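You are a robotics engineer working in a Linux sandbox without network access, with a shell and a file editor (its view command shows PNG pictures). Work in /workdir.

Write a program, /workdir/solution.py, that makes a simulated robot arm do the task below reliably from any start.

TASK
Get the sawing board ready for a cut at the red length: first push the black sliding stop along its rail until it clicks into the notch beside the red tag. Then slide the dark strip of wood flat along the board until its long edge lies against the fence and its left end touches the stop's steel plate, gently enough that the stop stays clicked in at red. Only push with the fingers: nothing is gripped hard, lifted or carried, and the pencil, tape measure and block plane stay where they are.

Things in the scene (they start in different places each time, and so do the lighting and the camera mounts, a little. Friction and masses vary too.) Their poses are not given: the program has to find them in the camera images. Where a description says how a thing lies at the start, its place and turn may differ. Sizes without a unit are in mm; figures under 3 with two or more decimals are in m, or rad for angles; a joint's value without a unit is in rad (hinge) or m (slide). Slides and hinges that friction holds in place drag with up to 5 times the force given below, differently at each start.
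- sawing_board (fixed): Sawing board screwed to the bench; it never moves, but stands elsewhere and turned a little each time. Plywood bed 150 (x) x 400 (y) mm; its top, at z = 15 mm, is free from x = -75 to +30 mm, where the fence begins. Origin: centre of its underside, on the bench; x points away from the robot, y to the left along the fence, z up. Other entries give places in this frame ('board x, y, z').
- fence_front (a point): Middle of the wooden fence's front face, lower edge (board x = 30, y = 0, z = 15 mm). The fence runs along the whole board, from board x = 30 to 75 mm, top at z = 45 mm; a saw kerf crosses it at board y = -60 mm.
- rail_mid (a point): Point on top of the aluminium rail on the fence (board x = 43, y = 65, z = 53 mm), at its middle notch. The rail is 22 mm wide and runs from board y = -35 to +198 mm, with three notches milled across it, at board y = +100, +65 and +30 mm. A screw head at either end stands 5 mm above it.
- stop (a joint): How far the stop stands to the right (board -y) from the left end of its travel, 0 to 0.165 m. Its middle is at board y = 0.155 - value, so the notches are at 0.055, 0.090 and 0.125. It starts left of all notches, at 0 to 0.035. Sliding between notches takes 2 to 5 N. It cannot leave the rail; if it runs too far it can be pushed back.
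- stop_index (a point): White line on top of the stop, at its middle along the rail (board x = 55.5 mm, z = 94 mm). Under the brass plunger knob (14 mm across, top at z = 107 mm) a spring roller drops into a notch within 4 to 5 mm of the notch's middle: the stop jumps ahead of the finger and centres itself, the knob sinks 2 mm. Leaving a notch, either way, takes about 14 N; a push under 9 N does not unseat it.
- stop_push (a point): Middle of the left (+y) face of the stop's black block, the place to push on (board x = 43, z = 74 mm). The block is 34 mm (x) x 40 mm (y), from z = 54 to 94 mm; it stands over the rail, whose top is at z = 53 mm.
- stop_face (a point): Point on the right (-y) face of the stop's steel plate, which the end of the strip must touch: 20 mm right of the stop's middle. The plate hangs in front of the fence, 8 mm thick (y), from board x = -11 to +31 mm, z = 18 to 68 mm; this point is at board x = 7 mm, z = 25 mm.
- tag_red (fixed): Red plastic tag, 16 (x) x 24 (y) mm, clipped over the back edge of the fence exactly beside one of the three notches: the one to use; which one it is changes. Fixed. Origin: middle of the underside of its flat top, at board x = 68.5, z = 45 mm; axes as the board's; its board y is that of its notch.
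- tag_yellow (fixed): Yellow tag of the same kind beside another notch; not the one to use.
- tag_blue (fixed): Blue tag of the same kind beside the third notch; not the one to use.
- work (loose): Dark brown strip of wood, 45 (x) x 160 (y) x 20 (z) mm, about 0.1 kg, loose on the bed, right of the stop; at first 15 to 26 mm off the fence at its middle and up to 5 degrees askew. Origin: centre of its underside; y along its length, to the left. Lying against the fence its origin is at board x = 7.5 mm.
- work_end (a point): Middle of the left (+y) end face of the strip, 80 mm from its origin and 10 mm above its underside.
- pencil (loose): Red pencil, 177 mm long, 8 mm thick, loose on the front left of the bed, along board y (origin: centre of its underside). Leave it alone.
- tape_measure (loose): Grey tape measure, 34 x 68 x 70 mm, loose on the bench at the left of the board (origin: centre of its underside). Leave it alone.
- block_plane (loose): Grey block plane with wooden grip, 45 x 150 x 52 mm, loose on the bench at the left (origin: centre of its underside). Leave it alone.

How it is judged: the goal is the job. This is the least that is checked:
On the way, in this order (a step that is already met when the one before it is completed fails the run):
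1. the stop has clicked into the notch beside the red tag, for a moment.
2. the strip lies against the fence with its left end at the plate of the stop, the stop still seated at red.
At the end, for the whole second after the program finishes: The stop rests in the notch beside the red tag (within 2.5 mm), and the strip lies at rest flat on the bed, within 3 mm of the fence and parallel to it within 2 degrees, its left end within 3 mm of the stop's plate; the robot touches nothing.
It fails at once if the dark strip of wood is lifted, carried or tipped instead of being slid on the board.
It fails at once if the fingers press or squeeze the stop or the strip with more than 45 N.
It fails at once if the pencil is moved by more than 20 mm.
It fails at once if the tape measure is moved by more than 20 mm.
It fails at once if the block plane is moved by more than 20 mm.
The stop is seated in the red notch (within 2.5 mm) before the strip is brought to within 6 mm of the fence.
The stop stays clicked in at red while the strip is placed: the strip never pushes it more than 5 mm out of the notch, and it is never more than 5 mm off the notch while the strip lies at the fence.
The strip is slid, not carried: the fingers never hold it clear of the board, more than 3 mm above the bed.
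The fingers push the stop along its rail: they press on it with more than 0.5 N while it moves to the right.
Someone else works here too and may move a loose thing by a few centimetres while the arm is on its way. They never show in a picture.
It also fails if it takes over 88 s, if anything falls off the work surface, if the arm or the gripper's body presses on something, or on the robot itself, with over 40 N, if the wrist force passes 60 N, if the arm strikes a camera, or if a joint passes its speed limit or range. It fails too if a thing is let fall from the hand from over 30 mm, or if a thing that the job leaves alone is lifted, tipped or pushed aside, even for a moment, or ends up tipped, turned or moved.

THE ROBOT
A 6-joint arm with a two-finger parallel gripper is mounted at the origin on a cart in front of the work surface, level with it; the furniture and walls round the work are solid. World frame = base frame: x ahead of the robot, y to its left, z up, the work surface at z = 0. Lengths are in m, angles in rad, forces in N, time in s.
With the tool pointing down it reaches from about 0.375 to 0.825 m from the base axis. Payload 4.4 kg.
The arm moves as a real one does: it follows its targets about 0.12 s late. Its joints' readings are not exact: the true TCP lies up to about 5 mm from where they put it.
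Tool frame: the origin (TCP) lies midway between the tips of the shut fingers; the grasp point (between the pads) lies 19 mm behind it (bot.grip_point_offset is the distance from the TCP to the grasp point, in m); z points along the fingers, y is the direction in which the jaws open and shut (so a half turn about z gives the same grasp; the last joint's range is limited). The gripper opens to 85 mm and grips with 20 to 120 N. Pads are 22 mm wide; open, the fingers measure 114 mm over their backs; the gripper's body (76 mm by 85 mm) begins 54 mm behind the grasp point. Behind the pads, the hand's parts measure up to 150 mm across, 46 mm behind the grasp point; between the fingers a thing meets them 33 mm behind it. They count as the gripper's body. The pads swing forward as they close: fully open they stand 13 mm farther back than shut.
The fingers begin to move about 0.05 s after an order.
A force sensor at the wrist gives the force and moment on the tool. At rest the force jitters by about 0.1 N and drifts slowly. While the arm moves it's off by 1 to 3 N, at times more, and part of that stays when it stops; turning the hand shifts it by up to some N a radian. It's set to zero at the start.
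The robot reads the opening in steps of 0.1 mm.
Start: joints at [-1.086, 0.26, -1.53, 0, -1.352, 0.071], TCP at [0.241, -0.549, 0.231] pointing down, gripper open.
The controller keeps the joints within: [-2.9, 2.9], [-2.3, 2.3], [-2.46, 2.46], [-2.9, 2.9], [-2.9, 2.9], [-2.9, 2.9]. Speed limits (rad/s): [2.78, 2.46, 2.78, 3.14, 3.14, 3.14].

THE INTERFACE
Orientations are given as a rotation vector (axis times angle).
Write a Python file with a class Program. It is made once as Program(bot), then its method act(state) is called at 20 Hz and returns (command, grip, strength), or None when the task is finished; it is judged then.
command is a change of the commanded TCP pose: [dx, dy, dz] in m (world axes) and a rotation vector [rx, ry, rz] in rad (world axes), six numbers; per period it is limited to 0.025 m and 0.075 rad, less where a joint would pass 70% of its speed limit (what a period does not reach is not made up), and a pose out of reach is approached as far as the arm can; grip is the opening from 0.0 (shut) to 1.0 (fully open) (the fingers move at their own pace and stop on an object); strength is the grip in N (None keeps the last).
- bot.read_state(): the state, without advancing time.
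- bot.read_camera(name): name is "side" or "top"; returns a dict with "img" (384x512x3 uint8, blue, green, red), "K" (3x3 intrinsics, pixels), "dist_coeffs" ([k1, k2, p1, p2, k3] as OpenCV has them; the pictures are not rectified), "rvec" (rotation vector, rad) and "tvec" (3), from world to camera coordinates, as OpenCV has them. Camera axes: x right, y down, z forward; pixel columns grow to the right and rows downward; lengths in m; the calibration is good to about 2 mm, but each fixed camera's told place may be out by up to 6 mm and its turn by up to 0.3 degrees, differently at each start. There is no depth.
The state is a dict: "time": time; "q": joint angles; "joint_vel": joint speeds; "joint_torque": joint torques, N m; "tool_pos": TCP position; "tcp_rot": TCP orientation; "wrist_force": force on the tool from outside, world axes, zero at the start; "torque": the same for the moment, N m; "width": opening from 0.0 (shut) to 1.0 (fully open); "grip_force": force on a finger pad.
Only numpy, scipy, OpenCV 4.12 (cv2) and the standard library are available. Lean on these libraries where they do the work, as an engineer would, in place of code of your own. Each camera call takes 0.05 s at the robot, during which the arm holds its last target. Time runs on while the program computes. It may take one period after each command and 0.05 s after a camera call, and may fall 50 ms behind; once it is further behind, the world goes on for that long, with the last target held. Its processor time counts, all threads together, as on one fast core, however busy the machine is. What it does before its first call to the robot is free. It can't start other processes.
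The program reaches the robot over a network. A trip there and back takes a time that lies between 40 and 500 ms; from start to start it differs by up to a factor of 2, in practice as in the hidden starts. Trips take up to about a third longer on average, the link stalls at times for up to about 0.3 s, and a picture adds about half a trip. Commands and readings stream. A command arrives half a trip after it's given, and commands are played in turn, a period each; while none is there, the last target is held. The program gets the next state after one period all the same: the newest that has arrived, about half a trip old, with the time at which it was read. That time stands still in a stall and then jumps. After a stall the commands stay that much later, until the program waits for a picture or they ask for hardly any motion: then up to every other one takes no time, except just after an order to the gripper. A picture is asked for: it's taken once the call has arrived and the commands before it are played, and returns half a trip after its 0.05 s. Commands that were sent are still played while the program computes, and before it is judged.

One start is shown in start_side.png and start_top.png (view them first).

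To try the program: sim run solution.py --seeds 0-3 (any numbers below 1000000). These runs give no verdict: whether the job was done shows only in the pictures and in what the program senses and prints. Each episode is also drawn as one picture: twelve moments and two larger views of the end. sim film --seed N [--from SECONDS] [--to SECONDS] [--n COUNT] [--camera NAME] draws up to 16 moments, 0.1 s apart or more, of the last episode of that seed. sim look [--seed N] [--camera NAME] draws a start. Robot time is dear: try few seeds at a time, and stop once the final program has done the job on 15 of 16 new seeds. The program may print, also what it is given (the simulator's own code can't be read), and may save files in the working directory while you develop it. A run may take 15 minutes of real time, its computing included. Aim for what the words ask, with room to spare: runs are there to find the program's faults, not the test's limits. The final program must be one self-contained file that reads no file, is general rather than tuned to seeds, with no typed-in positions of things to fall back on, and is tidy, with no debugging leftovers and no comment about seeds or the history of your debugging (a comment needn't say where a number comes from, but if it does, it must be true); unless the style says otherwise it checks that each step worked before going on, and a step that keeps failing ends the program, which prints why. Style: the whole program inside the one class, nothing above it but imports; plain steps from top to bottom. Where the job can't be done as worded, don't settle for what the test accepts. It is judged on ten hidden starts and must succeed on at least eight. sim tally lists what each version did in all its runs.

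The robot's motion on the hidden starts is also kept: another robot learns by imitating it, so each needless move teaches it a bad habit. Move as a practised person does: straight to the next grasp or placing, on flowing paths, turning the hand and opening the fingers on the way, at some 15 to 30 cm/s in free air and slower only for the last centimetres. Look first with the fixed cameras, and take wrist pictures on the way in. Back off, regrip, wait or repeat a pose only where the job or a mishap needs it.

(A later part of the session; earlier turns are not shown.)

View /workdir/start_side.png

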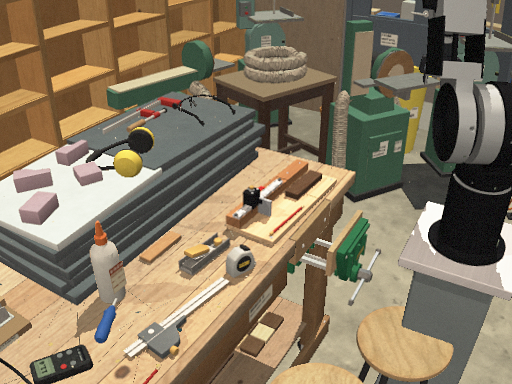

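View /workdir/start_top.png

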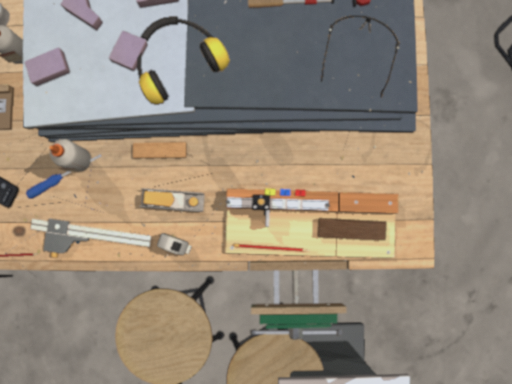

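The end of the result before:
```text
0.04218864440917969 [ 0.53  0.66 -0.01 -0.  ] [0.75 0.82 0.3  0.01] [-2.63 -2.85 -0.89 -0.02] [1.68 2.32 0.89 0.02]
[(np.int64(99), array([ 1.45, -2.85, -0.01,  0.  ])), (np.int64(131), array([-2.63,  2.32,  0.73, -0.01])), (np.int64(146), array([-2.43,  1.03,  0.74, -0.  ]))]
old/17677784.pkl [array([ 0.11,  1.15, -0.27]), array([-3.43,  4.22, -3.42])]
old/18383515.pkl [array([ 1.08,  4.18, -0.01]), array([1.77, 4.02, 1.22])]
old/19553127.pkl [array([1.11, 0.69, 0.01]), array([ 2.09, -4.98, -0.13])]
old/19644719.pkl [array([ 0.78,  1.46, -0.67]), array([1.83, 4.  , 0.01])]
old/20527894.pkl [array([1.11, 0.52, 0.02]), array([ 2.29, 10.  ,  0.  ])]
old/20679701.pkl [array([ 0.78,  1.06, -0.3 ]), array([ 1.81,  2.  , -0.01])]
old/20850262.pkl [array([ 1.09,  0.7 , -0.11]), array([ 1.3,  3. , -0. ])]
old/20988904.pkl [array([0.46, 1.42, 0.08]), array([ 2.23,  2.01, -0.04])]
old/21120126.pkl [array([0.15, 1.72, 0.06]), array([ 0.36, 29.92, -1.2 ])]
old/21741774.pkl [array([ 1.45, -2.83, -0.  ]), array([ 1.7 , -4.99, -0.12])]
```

```bash
cd /workdir; python3 - <<'E'
s=open('solution.py').read()
def rep(a,b):
    global s
    assert a in s,a
    s=s.replace(a,b)
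rep("def outline(pose, rim)","def outline(pose)")
rep("def misfit(pose, rim)","def misfit(pose)")
rep("outline(pose, rim)","outline(pose)")
rep("outline((*middle, turn), rim)","outline((*middle, turn))")
rep("""
        # Refine on the near edge and the right end, which neither fence nor plate can hide.
""","")
rep("""minimize(misfit, rough, (rim[rim[:, 3:].min(1) < 0],), "Nelder-Mead",
                        options=dict(initial_simplex=simplex, xatol=2e-4, fatol=1e-3)).x""","""minimize(misfit, rough, method="Nelder-Mead", options=dict(initial_simplex=simplex, xatol=2e-4, fatol=1e-3)).x""")
rep("""            if felt and np.all(abs(strip - home) < [0.003, 0.004, np.radians(2)]):""","""            fence_gap, plate_gap, askew = home - strip
            if felt and fence_gap < 0.002 and plate_gap < 0.006 and abs(askew) < np.radians(2):""")
rep("""        # 3. Slide the strip to the fence and the plate, from where it lies now, and check it.
""","""        # 3. Slide the strip to the fence and the plate, from where it lies now. Touch is the fine
        #    check; the picture, in which shadows blur the strip's ends, is the coarse one.
""")
open('solution.py','w').write(s)
E
cat > dev/wrap.py <<'E'
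import sys; sys.path.insert(0,'/workdir')
import numpy as np, pickle, solution
class Bot:
    def __init__(s,b,o): s.b=b; s.o=o
    def read_camera(s,n):
        c=s.b.read_camera(n); s.o.pics.append((s.o.phase,n,c)); return c
class Program(solution.Program):
    def __init__(s,bot):
        s.log=[]; s.pics=[]; s.phase='start'; s.notes={}; s.ev=[]
        super().__init__(Bot(bot,s))
    def e(s,k,v): s.ev.append('%s=%s@%.1f'%(k,None if v is None else np.round(np.array(v)*1e3,1),s.state['time']))
    def find_board(s,c):
        r=super().find_board(c); s.notes['red']=r[1]; s.e('red',r[1]); s.e('strip0',solution.Program.find_strip(s.setb(r[0]),c)) if 0 else 0; return r
    def find_strip(s,c):
        r=super().find_strip(c); s.e('strip',r); return r
    def find_stop(s,c):
        r=super().find_stop(c); s.e('stop',r); return r
    def feel(s,axis,sign,expected,**k):
        s.phase='touch' if k['creep']>.01 else 'fence' if axis==0 else 'slide'
        r=yield from super().feel(axis,sign,expected,**k)
        s.notes[s.phase]=r or expected; s.e(s.phase,None if r is None else r-expected)
        s.phase={'touch':'stop','fence':'slide','slide':'off'}[s.phase]; return r
    def reach_strip(s,*a):
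        s.phase='over'; yield from super().reach_strip(*a)
    def act(s,state):
        r=super().act(state)
        if r is None:
            key='%08d'%int(abs(s.pics[0][2]['tvec'][0])*1e8)
            pickle.dump(dict(log=s.log,pics=s.pics,board=s.board,notes=s.notes),open('/workdir/logs/%s.pkl'%key,'wb'))
            print(key,' '.join(s.ev))
        else: s.log.append((s.phase,state,s.target.copy(),s.yaw))
        return r
E
cat > dev/ends.py <<'E'
import sys,pickle; sys.path[:0]=['dev','.']
from p0 import *
import solution
P=solution.Program(None); T=[]
def front(c,ys,x0):
    xs=x0+np.arange(-.006,.0061,.0002)
    g=np.exp(P.plan_view(c,P.board,xs,ys,.035)[...,1]); n=(g-g[-3:].mean(0))/(g[:3].mean(0)-g[-3:].mean(0))
    return np.median(xs[0]+n.clip(0,1).sum(0)*.0002)
for f in sys.argv[1:]:
    d=pickle.load(open(f,'rb')); P.board=d['board']; red=d['notes']['red']
    tops=[p[2] for p in d['pics'] if p[1]=='top']
    s=P.find_strip(tops[-1]); k=P.find_stop(tops[-1]); s0=P.find_strip(tops[0]); s1=P.find_strip(tops[1])
    t=np.array([l[1]['time'] for l in d['log']]); ph=np.array([l[0] for l in d['log']])
    F=P.moved((0,0,-P.board[2]),np.array([l[1]['wrist_force'] for l in d['log']])); m=np.isin(ph,('fence','slide','off','end'))
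    g=[(-.015-front(tops[-1],red-.1+np.arange(a,a+.04,.002),-.015))*1e3 for a in (.025,-.07)]
    print(f[5:13],'moved',(s1-s0)*[1e3,1e3,57.3],'stop %.1f fit'%((k-red)*1e3),([.0075,k-.1,0]-s)*[1e3,1e3,57.3],'gap L/R',np.array(g),'| fence %.1f plate %.1f Fz %.1f %.1f'%(-F[m,0].min(),-F[m,1].min(),F[m,2].min(),F[m,2].max()),'| zmin %.1f leave %.1f'%(min(l[1]['tool_pos'][2] for l in d['log'])*1e3,np.linalg.norm(F[ph=='over'],axis=1)[3:].max()))
    T.append(np.hstack([cv2.putText(view(c,P.board,0.035,xr=(.1,-.14),yr=(.42,-.23),s=0.0011),f[5:13],(5,15),0,.5,(255,255,255)) for c in (tops[0],tops[1],tops[-1])]))
cv2.imwrite('dev/a.png',np.vstack(T))
E
sim run dev/wrap.py --seeds 122-127 | grep -v -e drawn -e printed;  python3 dev/ends.py logs/*.pkl
```

View /workdir/dev/a.png

```text
seed 122: ran (20.13 s)
  peaks (forces smoothed over 0.04 s; joint_speed as a share of its limit): {'wrist_N': 21.65, 'joint_speed': 0.25}
    Done: the stop is in at red and the strip lies against fence and plate.
    19459971 red=30.0@0.0 stop=151.4@0.0 touch=4.4@5.4 strip=[ -25.8 -106.2  -27.7]@7.9 fence=3.0@13.6 slide=0.5@16.4 strip=[  9.1 -72.4   0. ]@18.4 stop=30.3@18.4
seed 123: ran (18.64 s)
  peaks (forces smoothed over 0.04 s; joint_speed as a share of its limit): {'wrist_N': 22.26, 'joint_speed': 0.24}
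    Done: the stop is in at red and the strip lies against fence and plate.
    18725145 red=100.0@0.0 stop=127.6@0.0 touch=-5.4@5.9 strip=[ -16.7 -102.3  -21. ]@6.8 fence=-8.5@11.1 slide=0.8@15.1 strip=[ 7.3 -0.  -3.5]@17.0 stop=101.1@17.0
seed 124: ran (17.71 s)
  peaks (forces smoothed over 0.04 s; joint_speed as a share of its limit): {'wrist_N': 25.98, 'joint_speed': 0.25}
    Done: the stop is in at red and the strip lies against fence and plate.
    22269108 red=30.0@0.0 stop=130.3@0.0 touch=2.7@5.2 strip=[ -39.8 -108.3  -38.9]@7.3 fence=-10.8@11.2 slide=0.7@14.2 strip=[  9.5 -62.4  -0.2]@16.1 stop=30.7@16.1
seed 125: ran (18.92 s)
  peaks (forces smoothed over 0.04 s; joint_speed as a share of its limit): {'wrist_N': 21.86, 'joint_speed': 0.24}
    Done: the stop is in at red and the strip lies against fence and plate.
    20177580 red=30.0@0.0 stop=155.3@0.0 touch=2.7@5.2 strip=[-12.4 -71.9 -76.7]@7.7 fence=0.6@12.7 slide=1.5@15.3 strip=[  9.1 -72.7   4.9]@17.3 stop=29.9@17.3
seed 126: ran (18.67 s)
  peaks (forces smoothed over 0.04 s; joint_speed as a share of its limit): {'wrist_N': 24.74, 'joint_speed': 0.24}
    Done: the stop is in at red and the strip lies against fence and plate.
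    18714376 red=65.0@0.0 stop=129.7@0.0 touch=4.5@5.4 strip=[ -22.  -107.6   82.9]@7.1 fence=-5.3@12.1 slide=-0.0@15.1 strip=[  9.3 -36.   -0.3]@17.0 stop=65.5@17.0
seed 127: ran (19.15 s)
  peaks (forces smoothed over 0.04 s; joint_speed as a share of its limit): {'wrist_N': 22.07, 'joint_speed': 0.22}
    Done: the stop is in at red and the strip lies against fence and plate.
    21210571 red=65.0@0.0 stop=140.4@0.0 touch=-1.5@5.8 strip=[-13.7 -92.5  16.7]@7.5 fence=-4.8@12.1 slide=0.9@15.4 strip=[  9.5 -37.6  -0. ]@17.3 stop=65.2@17.3
6 run
18714376 moved [ 0.1 -0.3 -0.1] stop 0.5 fit [-1.8  1.5  0. ] gap L/R [0.9 0.1] | fence 20.1 plate 5.3 Fz -0.9 15.3 | zmin 10.1 leave 2.2
18725145 moved [ 0.  -0.1 -0.5] stop 1.1 fit [0.2 1.1 0.2] gap L/R [0.4 1.4] | fence 18.6 plate 6.8 Fz -2.0 13.5 | zmin 10.3 leave 2.2
19459971 moved [-0.1 -0.3 -0. ] stop 0.3 fit [-1.6  2.7 -0. ] gap L/R [0.  0.2] | fence 13.9 plate 6.0 Fz -1.7 11.6 | zmin 10.1 leave 2.0
20177580 moved [ -0.4 -39.2  -0.1] stop -0.1 fit [-1.6  2.6 -0.3] gap L/R [ 0.2 -0.2] | fence 12.9 plate 3.7 Fz -1.0 9.7 | zmin 10.5 leave 2.4
21210571 moved [-0.  0. -0.] stop 0.2 fit [-2.   2.9  0. ] gap L/R [0.1 0.1] | fence 17.8 plate 6.3 Fz -1.5 12.0 | zmin 10.3 leave 2.4
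22269108 moved [-0. -0. -0.] stop 0.7 fit [-2.  -6.9  0. ] gap L/R [-0.3 -0.2] | fence 11.6 plate 5.0 Fz -1.2 11.1 | zmin 10.7 leave 2.9
```

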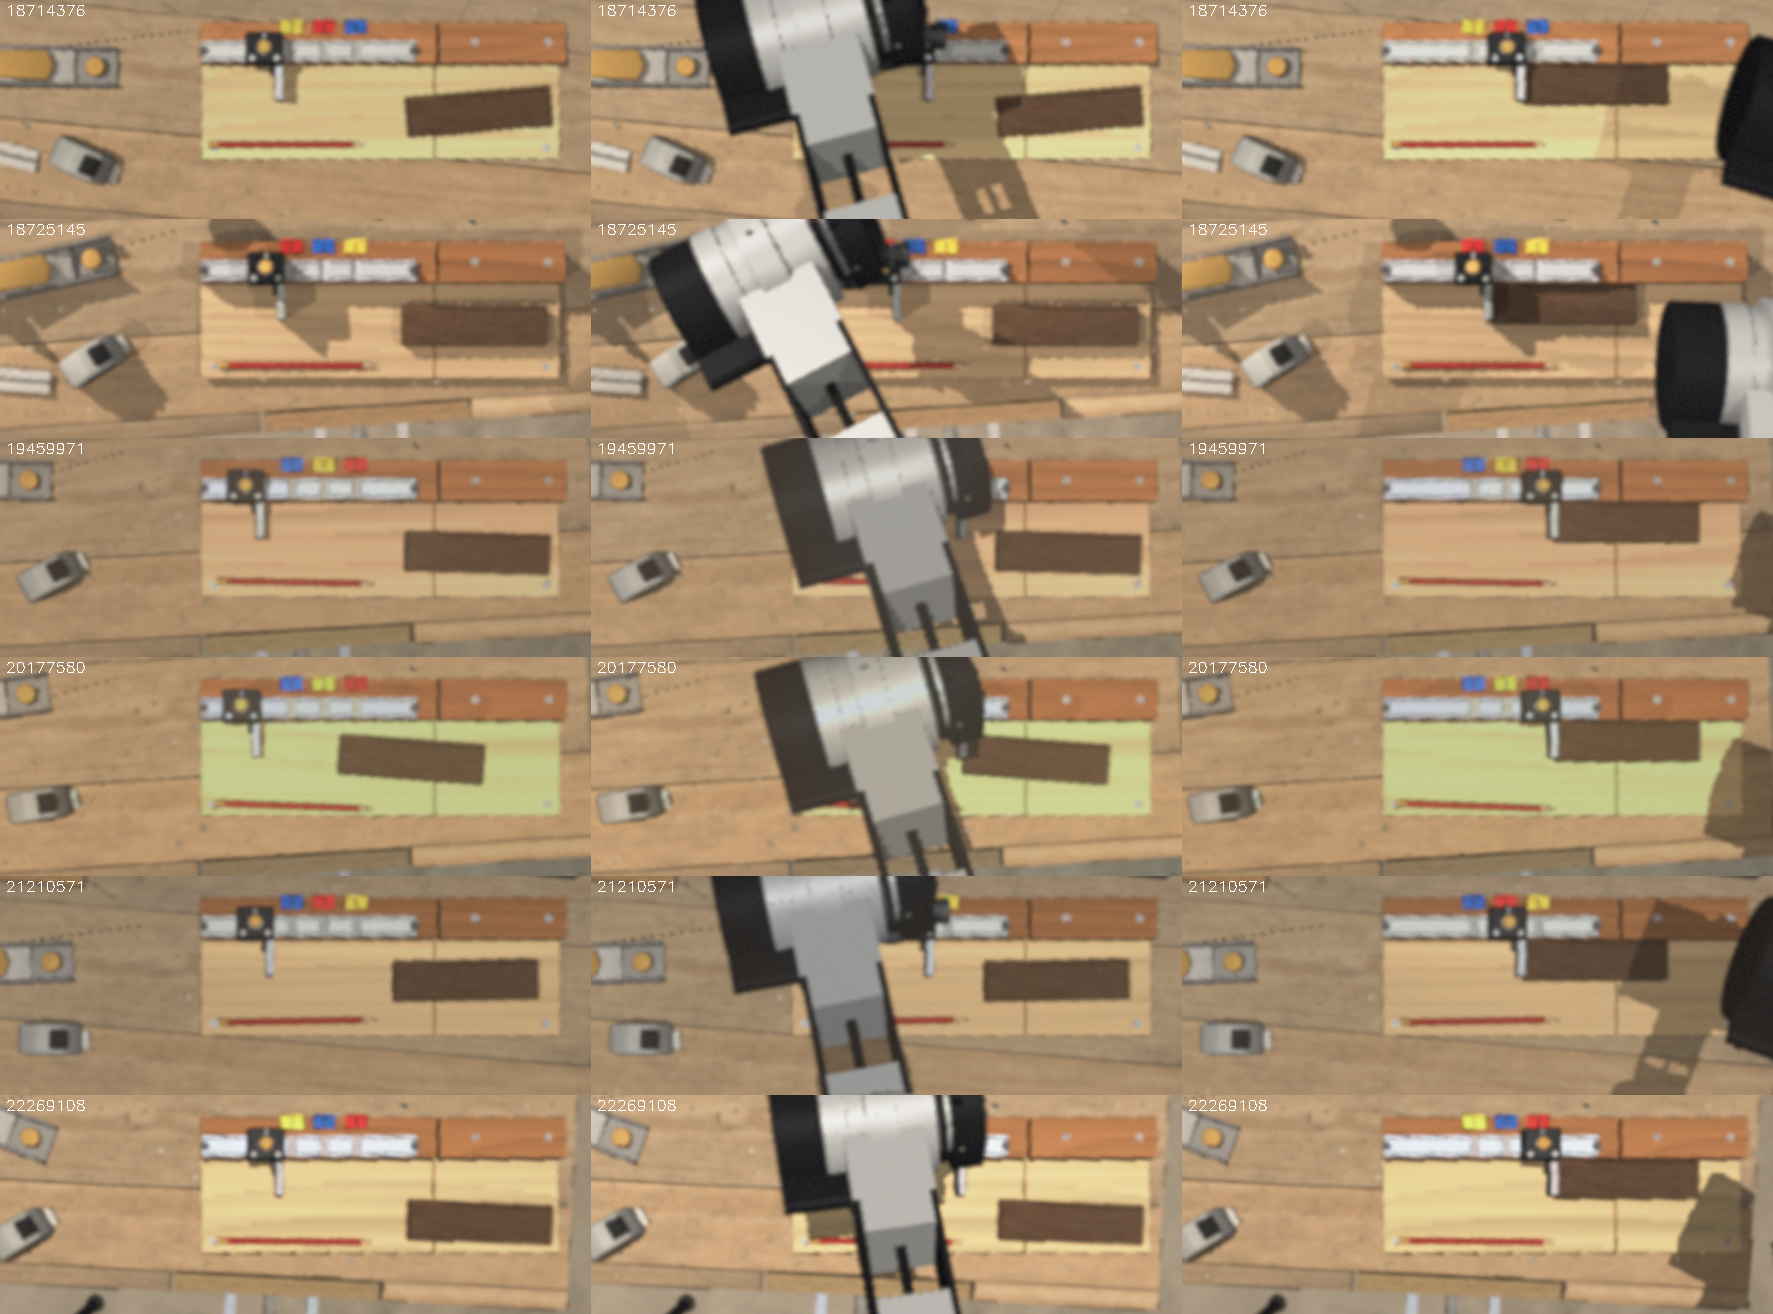

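```bash
cd /workdir; mv logs/* old/; python3 - <<'E'
s=open('solution.py').read()
def rep(a,b):
    global s
    assert a in s,a
    s=s.replace(a,b)
rep("""    EDGE_REACH = HALF_WIDTH + 0.011 * np.cos(STRIP_YAW) - 0.0425 * np.sin(STRIP_YAW)
    END_REACH = HALF_LENGTH + 0.011 * np.sin(STRIP_YAW) - 0.0425 * np.cos(STRIP_YAW)
""","""    EDGE_REACH = HALF_WIDTH + 0.0065
    END_REACH = HALF_LENGTH - 0.040
""")
rep("RAIL_X, FENCE_X = 0.043, 0.030","RAIL_X, FENCE_X, PLATE_TIP_X = 0.043, 0.030, -0.011")
rep("""            if strip[1] > home[1] + 0.006:
                raise RuntimeError("the stop's plate stands between the strip and the fence")
""","""            if strip[1] > home[1] + 0.003 and strip[0] + self.HALF_WIDTH < self.PLATE_TIP_X:
                raise RuntimeError("the stop's plate stands between the strip and the fence")
            strip[1] = min(strip[1], home[1])  # it cannot reach into the plate
""")
rep("plate_gap < 0.006","plate_gap < 0.007")
rep("- 0.019 - 0.02 * askew","- 0.017 - 0.02 * askew")
rep("doubt=0.011, creep=0.008","doubt=0.010, creep=0.008")
rep("min(0.055,","min(0.05,")
open('solution.py','w').write(s)
E
cat > dev/fault.py <<'E'
import sys; sys.path[:0]=['/workdir','/workdir/dev']
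import wrap
class Program(wrap.Program):
    n=0; m=0
    def click_stop(s,stop,red,side):
        s.n+=1
        return (yield from super().click_stop(stop,red-(.014 if s.n==1 else 0),side)) and s.n>1
    def slide_strip(s,home):
        s.m+=1
        if s.m==1:
            yield from s.feel(0,1,s.target[0]+.014,doubt=.002,creep=.02,lead=.01,press=5)
            return False
        return (yield from super().slide_strip(home))
E
sim run dev/fault.py --seeds 130-131 | grep -v -e printed;  python3 dev/plot.py logs/*.pkl
```

View /workdir/dev/t.png

```text
seed 130: ran (32.84 s)
  peaks (forces smoothed over 0.04 s; joint_speed as a share of its limit): {'wrist_N': 23.46, 'joint_speed': 0.25}
    Done: the stop is in at red and the strip lies against fence and plate.
    19474904 red=65.0@0.0 stop=142.2@0.0 touch=-2.9@5.7 stop=47.2@13.0 touch=-2.7@16.3 strip=[ -12.6 -102.    -4.5]@16.9 touch=None@20.4 strip=[  0.2 -98.4  18.6]@21.8 stop=63.9@21.8 fence=-0.9@25.6 slide=1.7@29.3 strip=[  9.1 -38.2   0. ]@31.2 stop=64.0@31.2
seed 131: ran (45.07 s)
  peaks (forces smoothed over 0.04 s; joint_speed as a share of its limit): {'wrist_N': 30.88, 'joint_speed': 0.25}
    Done: the stop is in at red and the strip lies against fence and plate.
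    19369805 red=100.0@0.0 stop=151.6@0.0 touch=3.1@5.7 stop=82.6@12.7 touch=-3.4@16.1 strip=[-24.  -93.1 -83.6]@16.8 touch=None@20.6 strip=[-12.5 -71.3 -58.8]@21.9 stop=99.7@21.9 fence=-14.7@24.6 slide=None@31.2 strip=[  7.7 -74.   -2.8]@33.2 stop=99.7@33.2 fence=0.8@37.0 slide=2.5@41.3 strip=[ 9.2 -0.9 -7.3]@43.2 stop=99.9@43.2
seed 130 drawn, picture: /workdir/pics/film_35_130.png
seed 131 drawn, picture: /workdir/pics/film_35_131.png
2 run
```

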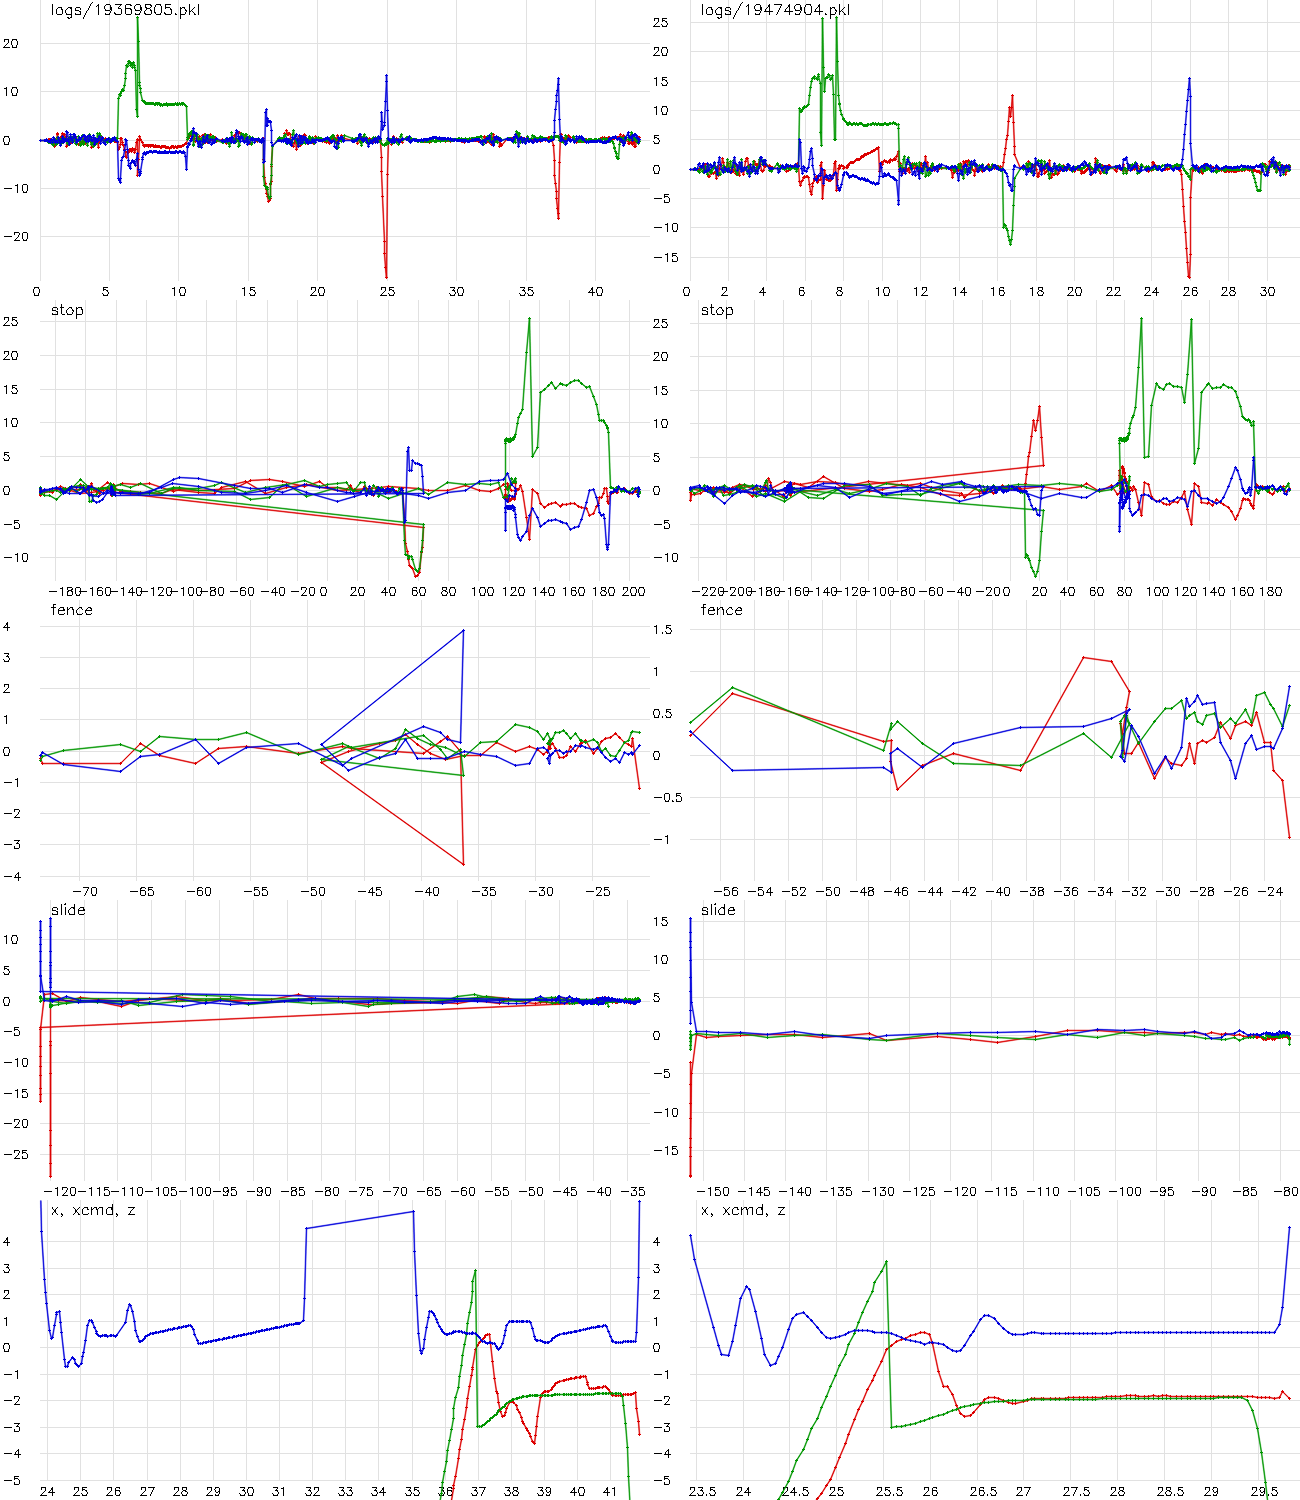

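```bash
cd /workdir; python3 - <<'E'
import sys,pickle; sys.path[:0]=['dev','.']
from p0 import *
import solution
P=solution.Program(None); T=[]
d=pickle.load(open('logs/19369805.pkl','rb')); P.board=d['board']
for p in d['pics']:
    c=p[2]; im=view(c,P.board,0.035,xr=(.1,-.14),yr=(.23,-.3),s=0.0008); s=P.find_strip(c)
    Q=P.moved(s,[[.0225,.08,0],[.0225,-.08,0],[-.0225,-.08,0],[-.0225,.08,0]])
    cv2.polylines(im,[(np.c_[.23-Q[:,1],.1-Q[:,0]]/.0008).astype(np.int32)],True,(0,255,0),1); T.append(im)
cv2.imwrite('dev/a.png',np.vstack([np.hstack(T[:3]),np.hstack(T[3:6])]))
E
sim film --seed 131 --from 16.5 --to 27 --n 16 --camera side
```

View /workdir/dev/a.png

```text
picture: /workdir/pics/part_10_131.png
```

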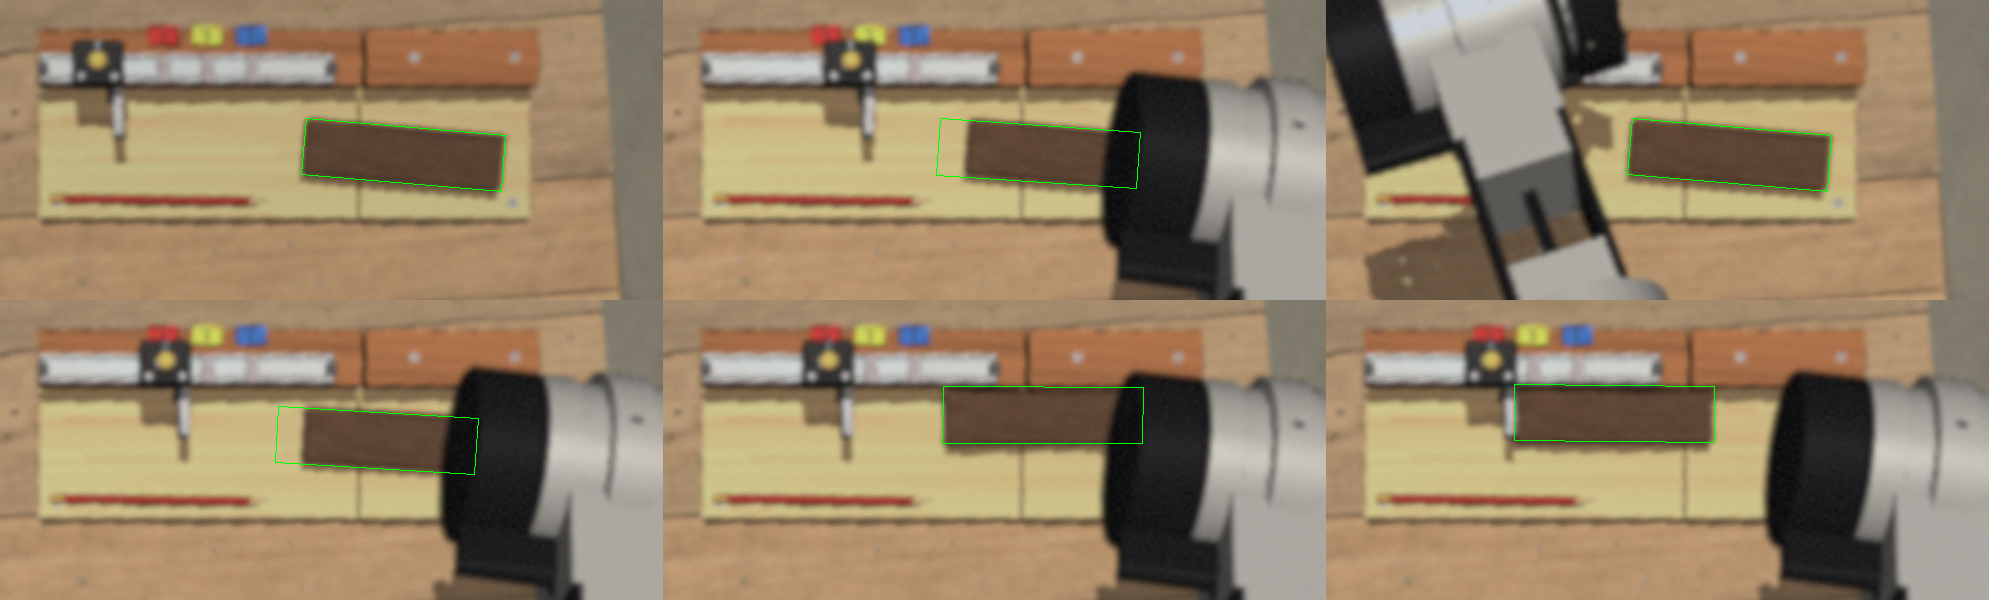

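```bash
cd /workdir; mv logs/* old/; cp solution.py dev/prev.py; python3 - <<'E'
s=open('solution.py').read()
def rep(a,b):
    global s
    assert a in s,a
    s=s.replace(a,b)
rep("""        slope = np.dstack(np.gradient(self.plan_view(cam, self.board, xs, ys, 0.035)[..., 1]))
        slope /= np.hypot(np.linalg.norm(slope, axis=2, keepdims=True), 0.08)
""","""        view = self.plan_view(cam, self.board, xs, ys, 0.035)
        wooden = np.clip((view[..., 2:] - view[..., :1] - 0.1) / 0.15, 0, 1)  # the arm is grey and black
        slope = np.dstack(np.gradient(view[..., 1]))
        slope *= wooden / np.hypot(np.linalg.norm(slope, axis=2, keepdims=True), 0.08)
""")
rep("self.withdraw(side, red)","self.withdraw(side, -self.HALF_BOARD)")
rep("self.withdraw(-1, red)","self.withdraw(-1, home[1] - self.HALF_LENGTH if felt else -self.HALF_BOARD)")
rep('''    def withdraw(self, side, red):
        """Leave to this side, then go up and to the right, out of the top camera's way."""''','''    def withdraw(self, side, in_sight):
        """Leave to this side, then go up and right until the top camera sees the board as far as y = in_sight."""''')
rep("(-0.07, red - 0.29, 0.11)","(-0.07, in_sight - 0.11, 0.11)")
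rep("HALF_STOP, HALF_WIDTH, HALF_LENGTH = 0.020, 0.0225, 0.080","HALF_BOARD, HALF_STOP, HALF_WIDTH, HALF_LENGTH = 0.200, 0.020, 0.0225, 0.080")
rep("(abs(y) < 0.2)","(abs(y) < self.HALF_BOARD)")
rep("if score < 0.4:","if score < 0.3:")
open('solution.py','w').write(s)
E
cat > dev/st.py <<'E'
import sys,time; sys.path[:0]=['dev','.']
from p0 import *
import solution,prev
V=prev.Program(None); P=solution.Program(None)
cams=[pickle.load(open(f,'rb'))['top'] for f in sorted(glob.glob('data/g*.pkl'))]
cams+=[dict(cams[4],img=cv2.imread(f)) for f in sorted(glob.glob('looks/*.png'))]
D=[]
for n,c in enumerate(cams):
    P.board=V.board=P.find_board(c)[0]; D.append((P.find_strip(c)-V.find_strip(c))*[1e3,1e3,57.3])
D=np.array(D); print(D.mean(0),D.std(0),D.min(0),D.max(0))
for f in sorted(glob.glob('old/*.pkl')):
    d=pickle.load(open(f,'rb')); P.board=d['board']
    if 'notes' in d: red=d['notes']['red']; tops=[p[2] for p in d['pics'] if p[1]=='top']
    else: red=d['red']; tops=[p[1] for p in d['pics']]; tops=tops[:6]+tops[-1:]
    S=[P.find_strip(c) for c in tops]
    print(f,*[(s-S[0])*[1e3,1e3,57.3] for s in S[1:-1]],'end',([.0075,red-.1,0]-S[-1])*[1e3,1e3,57.3])
E
python3 dev/st.py
```

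```text
[0. 0. 0.] [0.1 0.2 0.1] [-0.  -0.1 -0. ] [0.4 1.9 0.4]
old/17677784.pkl [-0. -0. -0.] end [-0.   3.1 -0. ]
old/18383515.pkl [ -2.3 -26.1  -0.2] end [-0.4 -8.1 -0.5]
old/18714376.pkl [ 0.1 -0.3 -0.1] end [-0.   6.3 -0. ]
old/18725145.pkl [ 0.  -0.1 -0.5] end [0.2 4.5 0.2]
old/19369805.pkl [-0.1 -0.6 -0.2] [ 0.  0. -0.] [11.4 -0.3  1.5] [31.8 17.1  4.9] end [-0.  5. -0.]
old/19459971.pkl [-0.1 -0.3 -0. ] end [-0.7 -0.1 -0.7]
old/19474904.pkl [-0.1 -0.1  0.1] [ 0. -0.  0.] [13.   1.5  1.4] end [-0.5 -5.2 -0.7]
old/19553127.pkl [ 0.  0. -0.] end [-1.4  7.3  0.5]
old/19644719.pkl [ 0.2  0.4 -0.2] end [-0.9 10.4 -0.8]
old/20177580.pkl [ -0.3 -38.    0. ] end [-0.9 -0.2 -0.9]
old/20527894.pkl [-0.  0.  0.] end [-0.3 -9.9 -0. ]
old/20566234.pkl [-0.  0. -0.] [ 0.  0. -0.] [-0.  0. -0.] [-0.  0. -0.] [ 2.  0. -0.] end [-0.   2.1 -0. ]
old/20679701.pkl [-0.  0.  0.] end [-1.   5.7 -0.9]
old/20850262.pkl [-0. -0.  0.] end [-0.  -2.6 -0. ]
old/20988904.pkl [-0.  0. -0.] end [-2. -2.  0.]
old/21120126.pkl [ 0.  -0.1  0. ] end [-0.   4.8 -0. ]
old/21147277.pkl [-0. -0. -0.] [-0.  0. -0.] [-0.  -0.2  0. ] [ 4.  -0.5  3.7] [ 8.  -1.2  7.9] end [ 2.4 -8.8  2.9]
old/21210571.pkl [-0.  0. -0.] end [-0.6 -1.1 -0.6]
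old/21741774.pkl [ 0.  0. -0.] end [-0.4  5.3 -0.3]
old/22269108.pkl [-0. -0. -0.] end [-0.8 -6.  -0.9]
```

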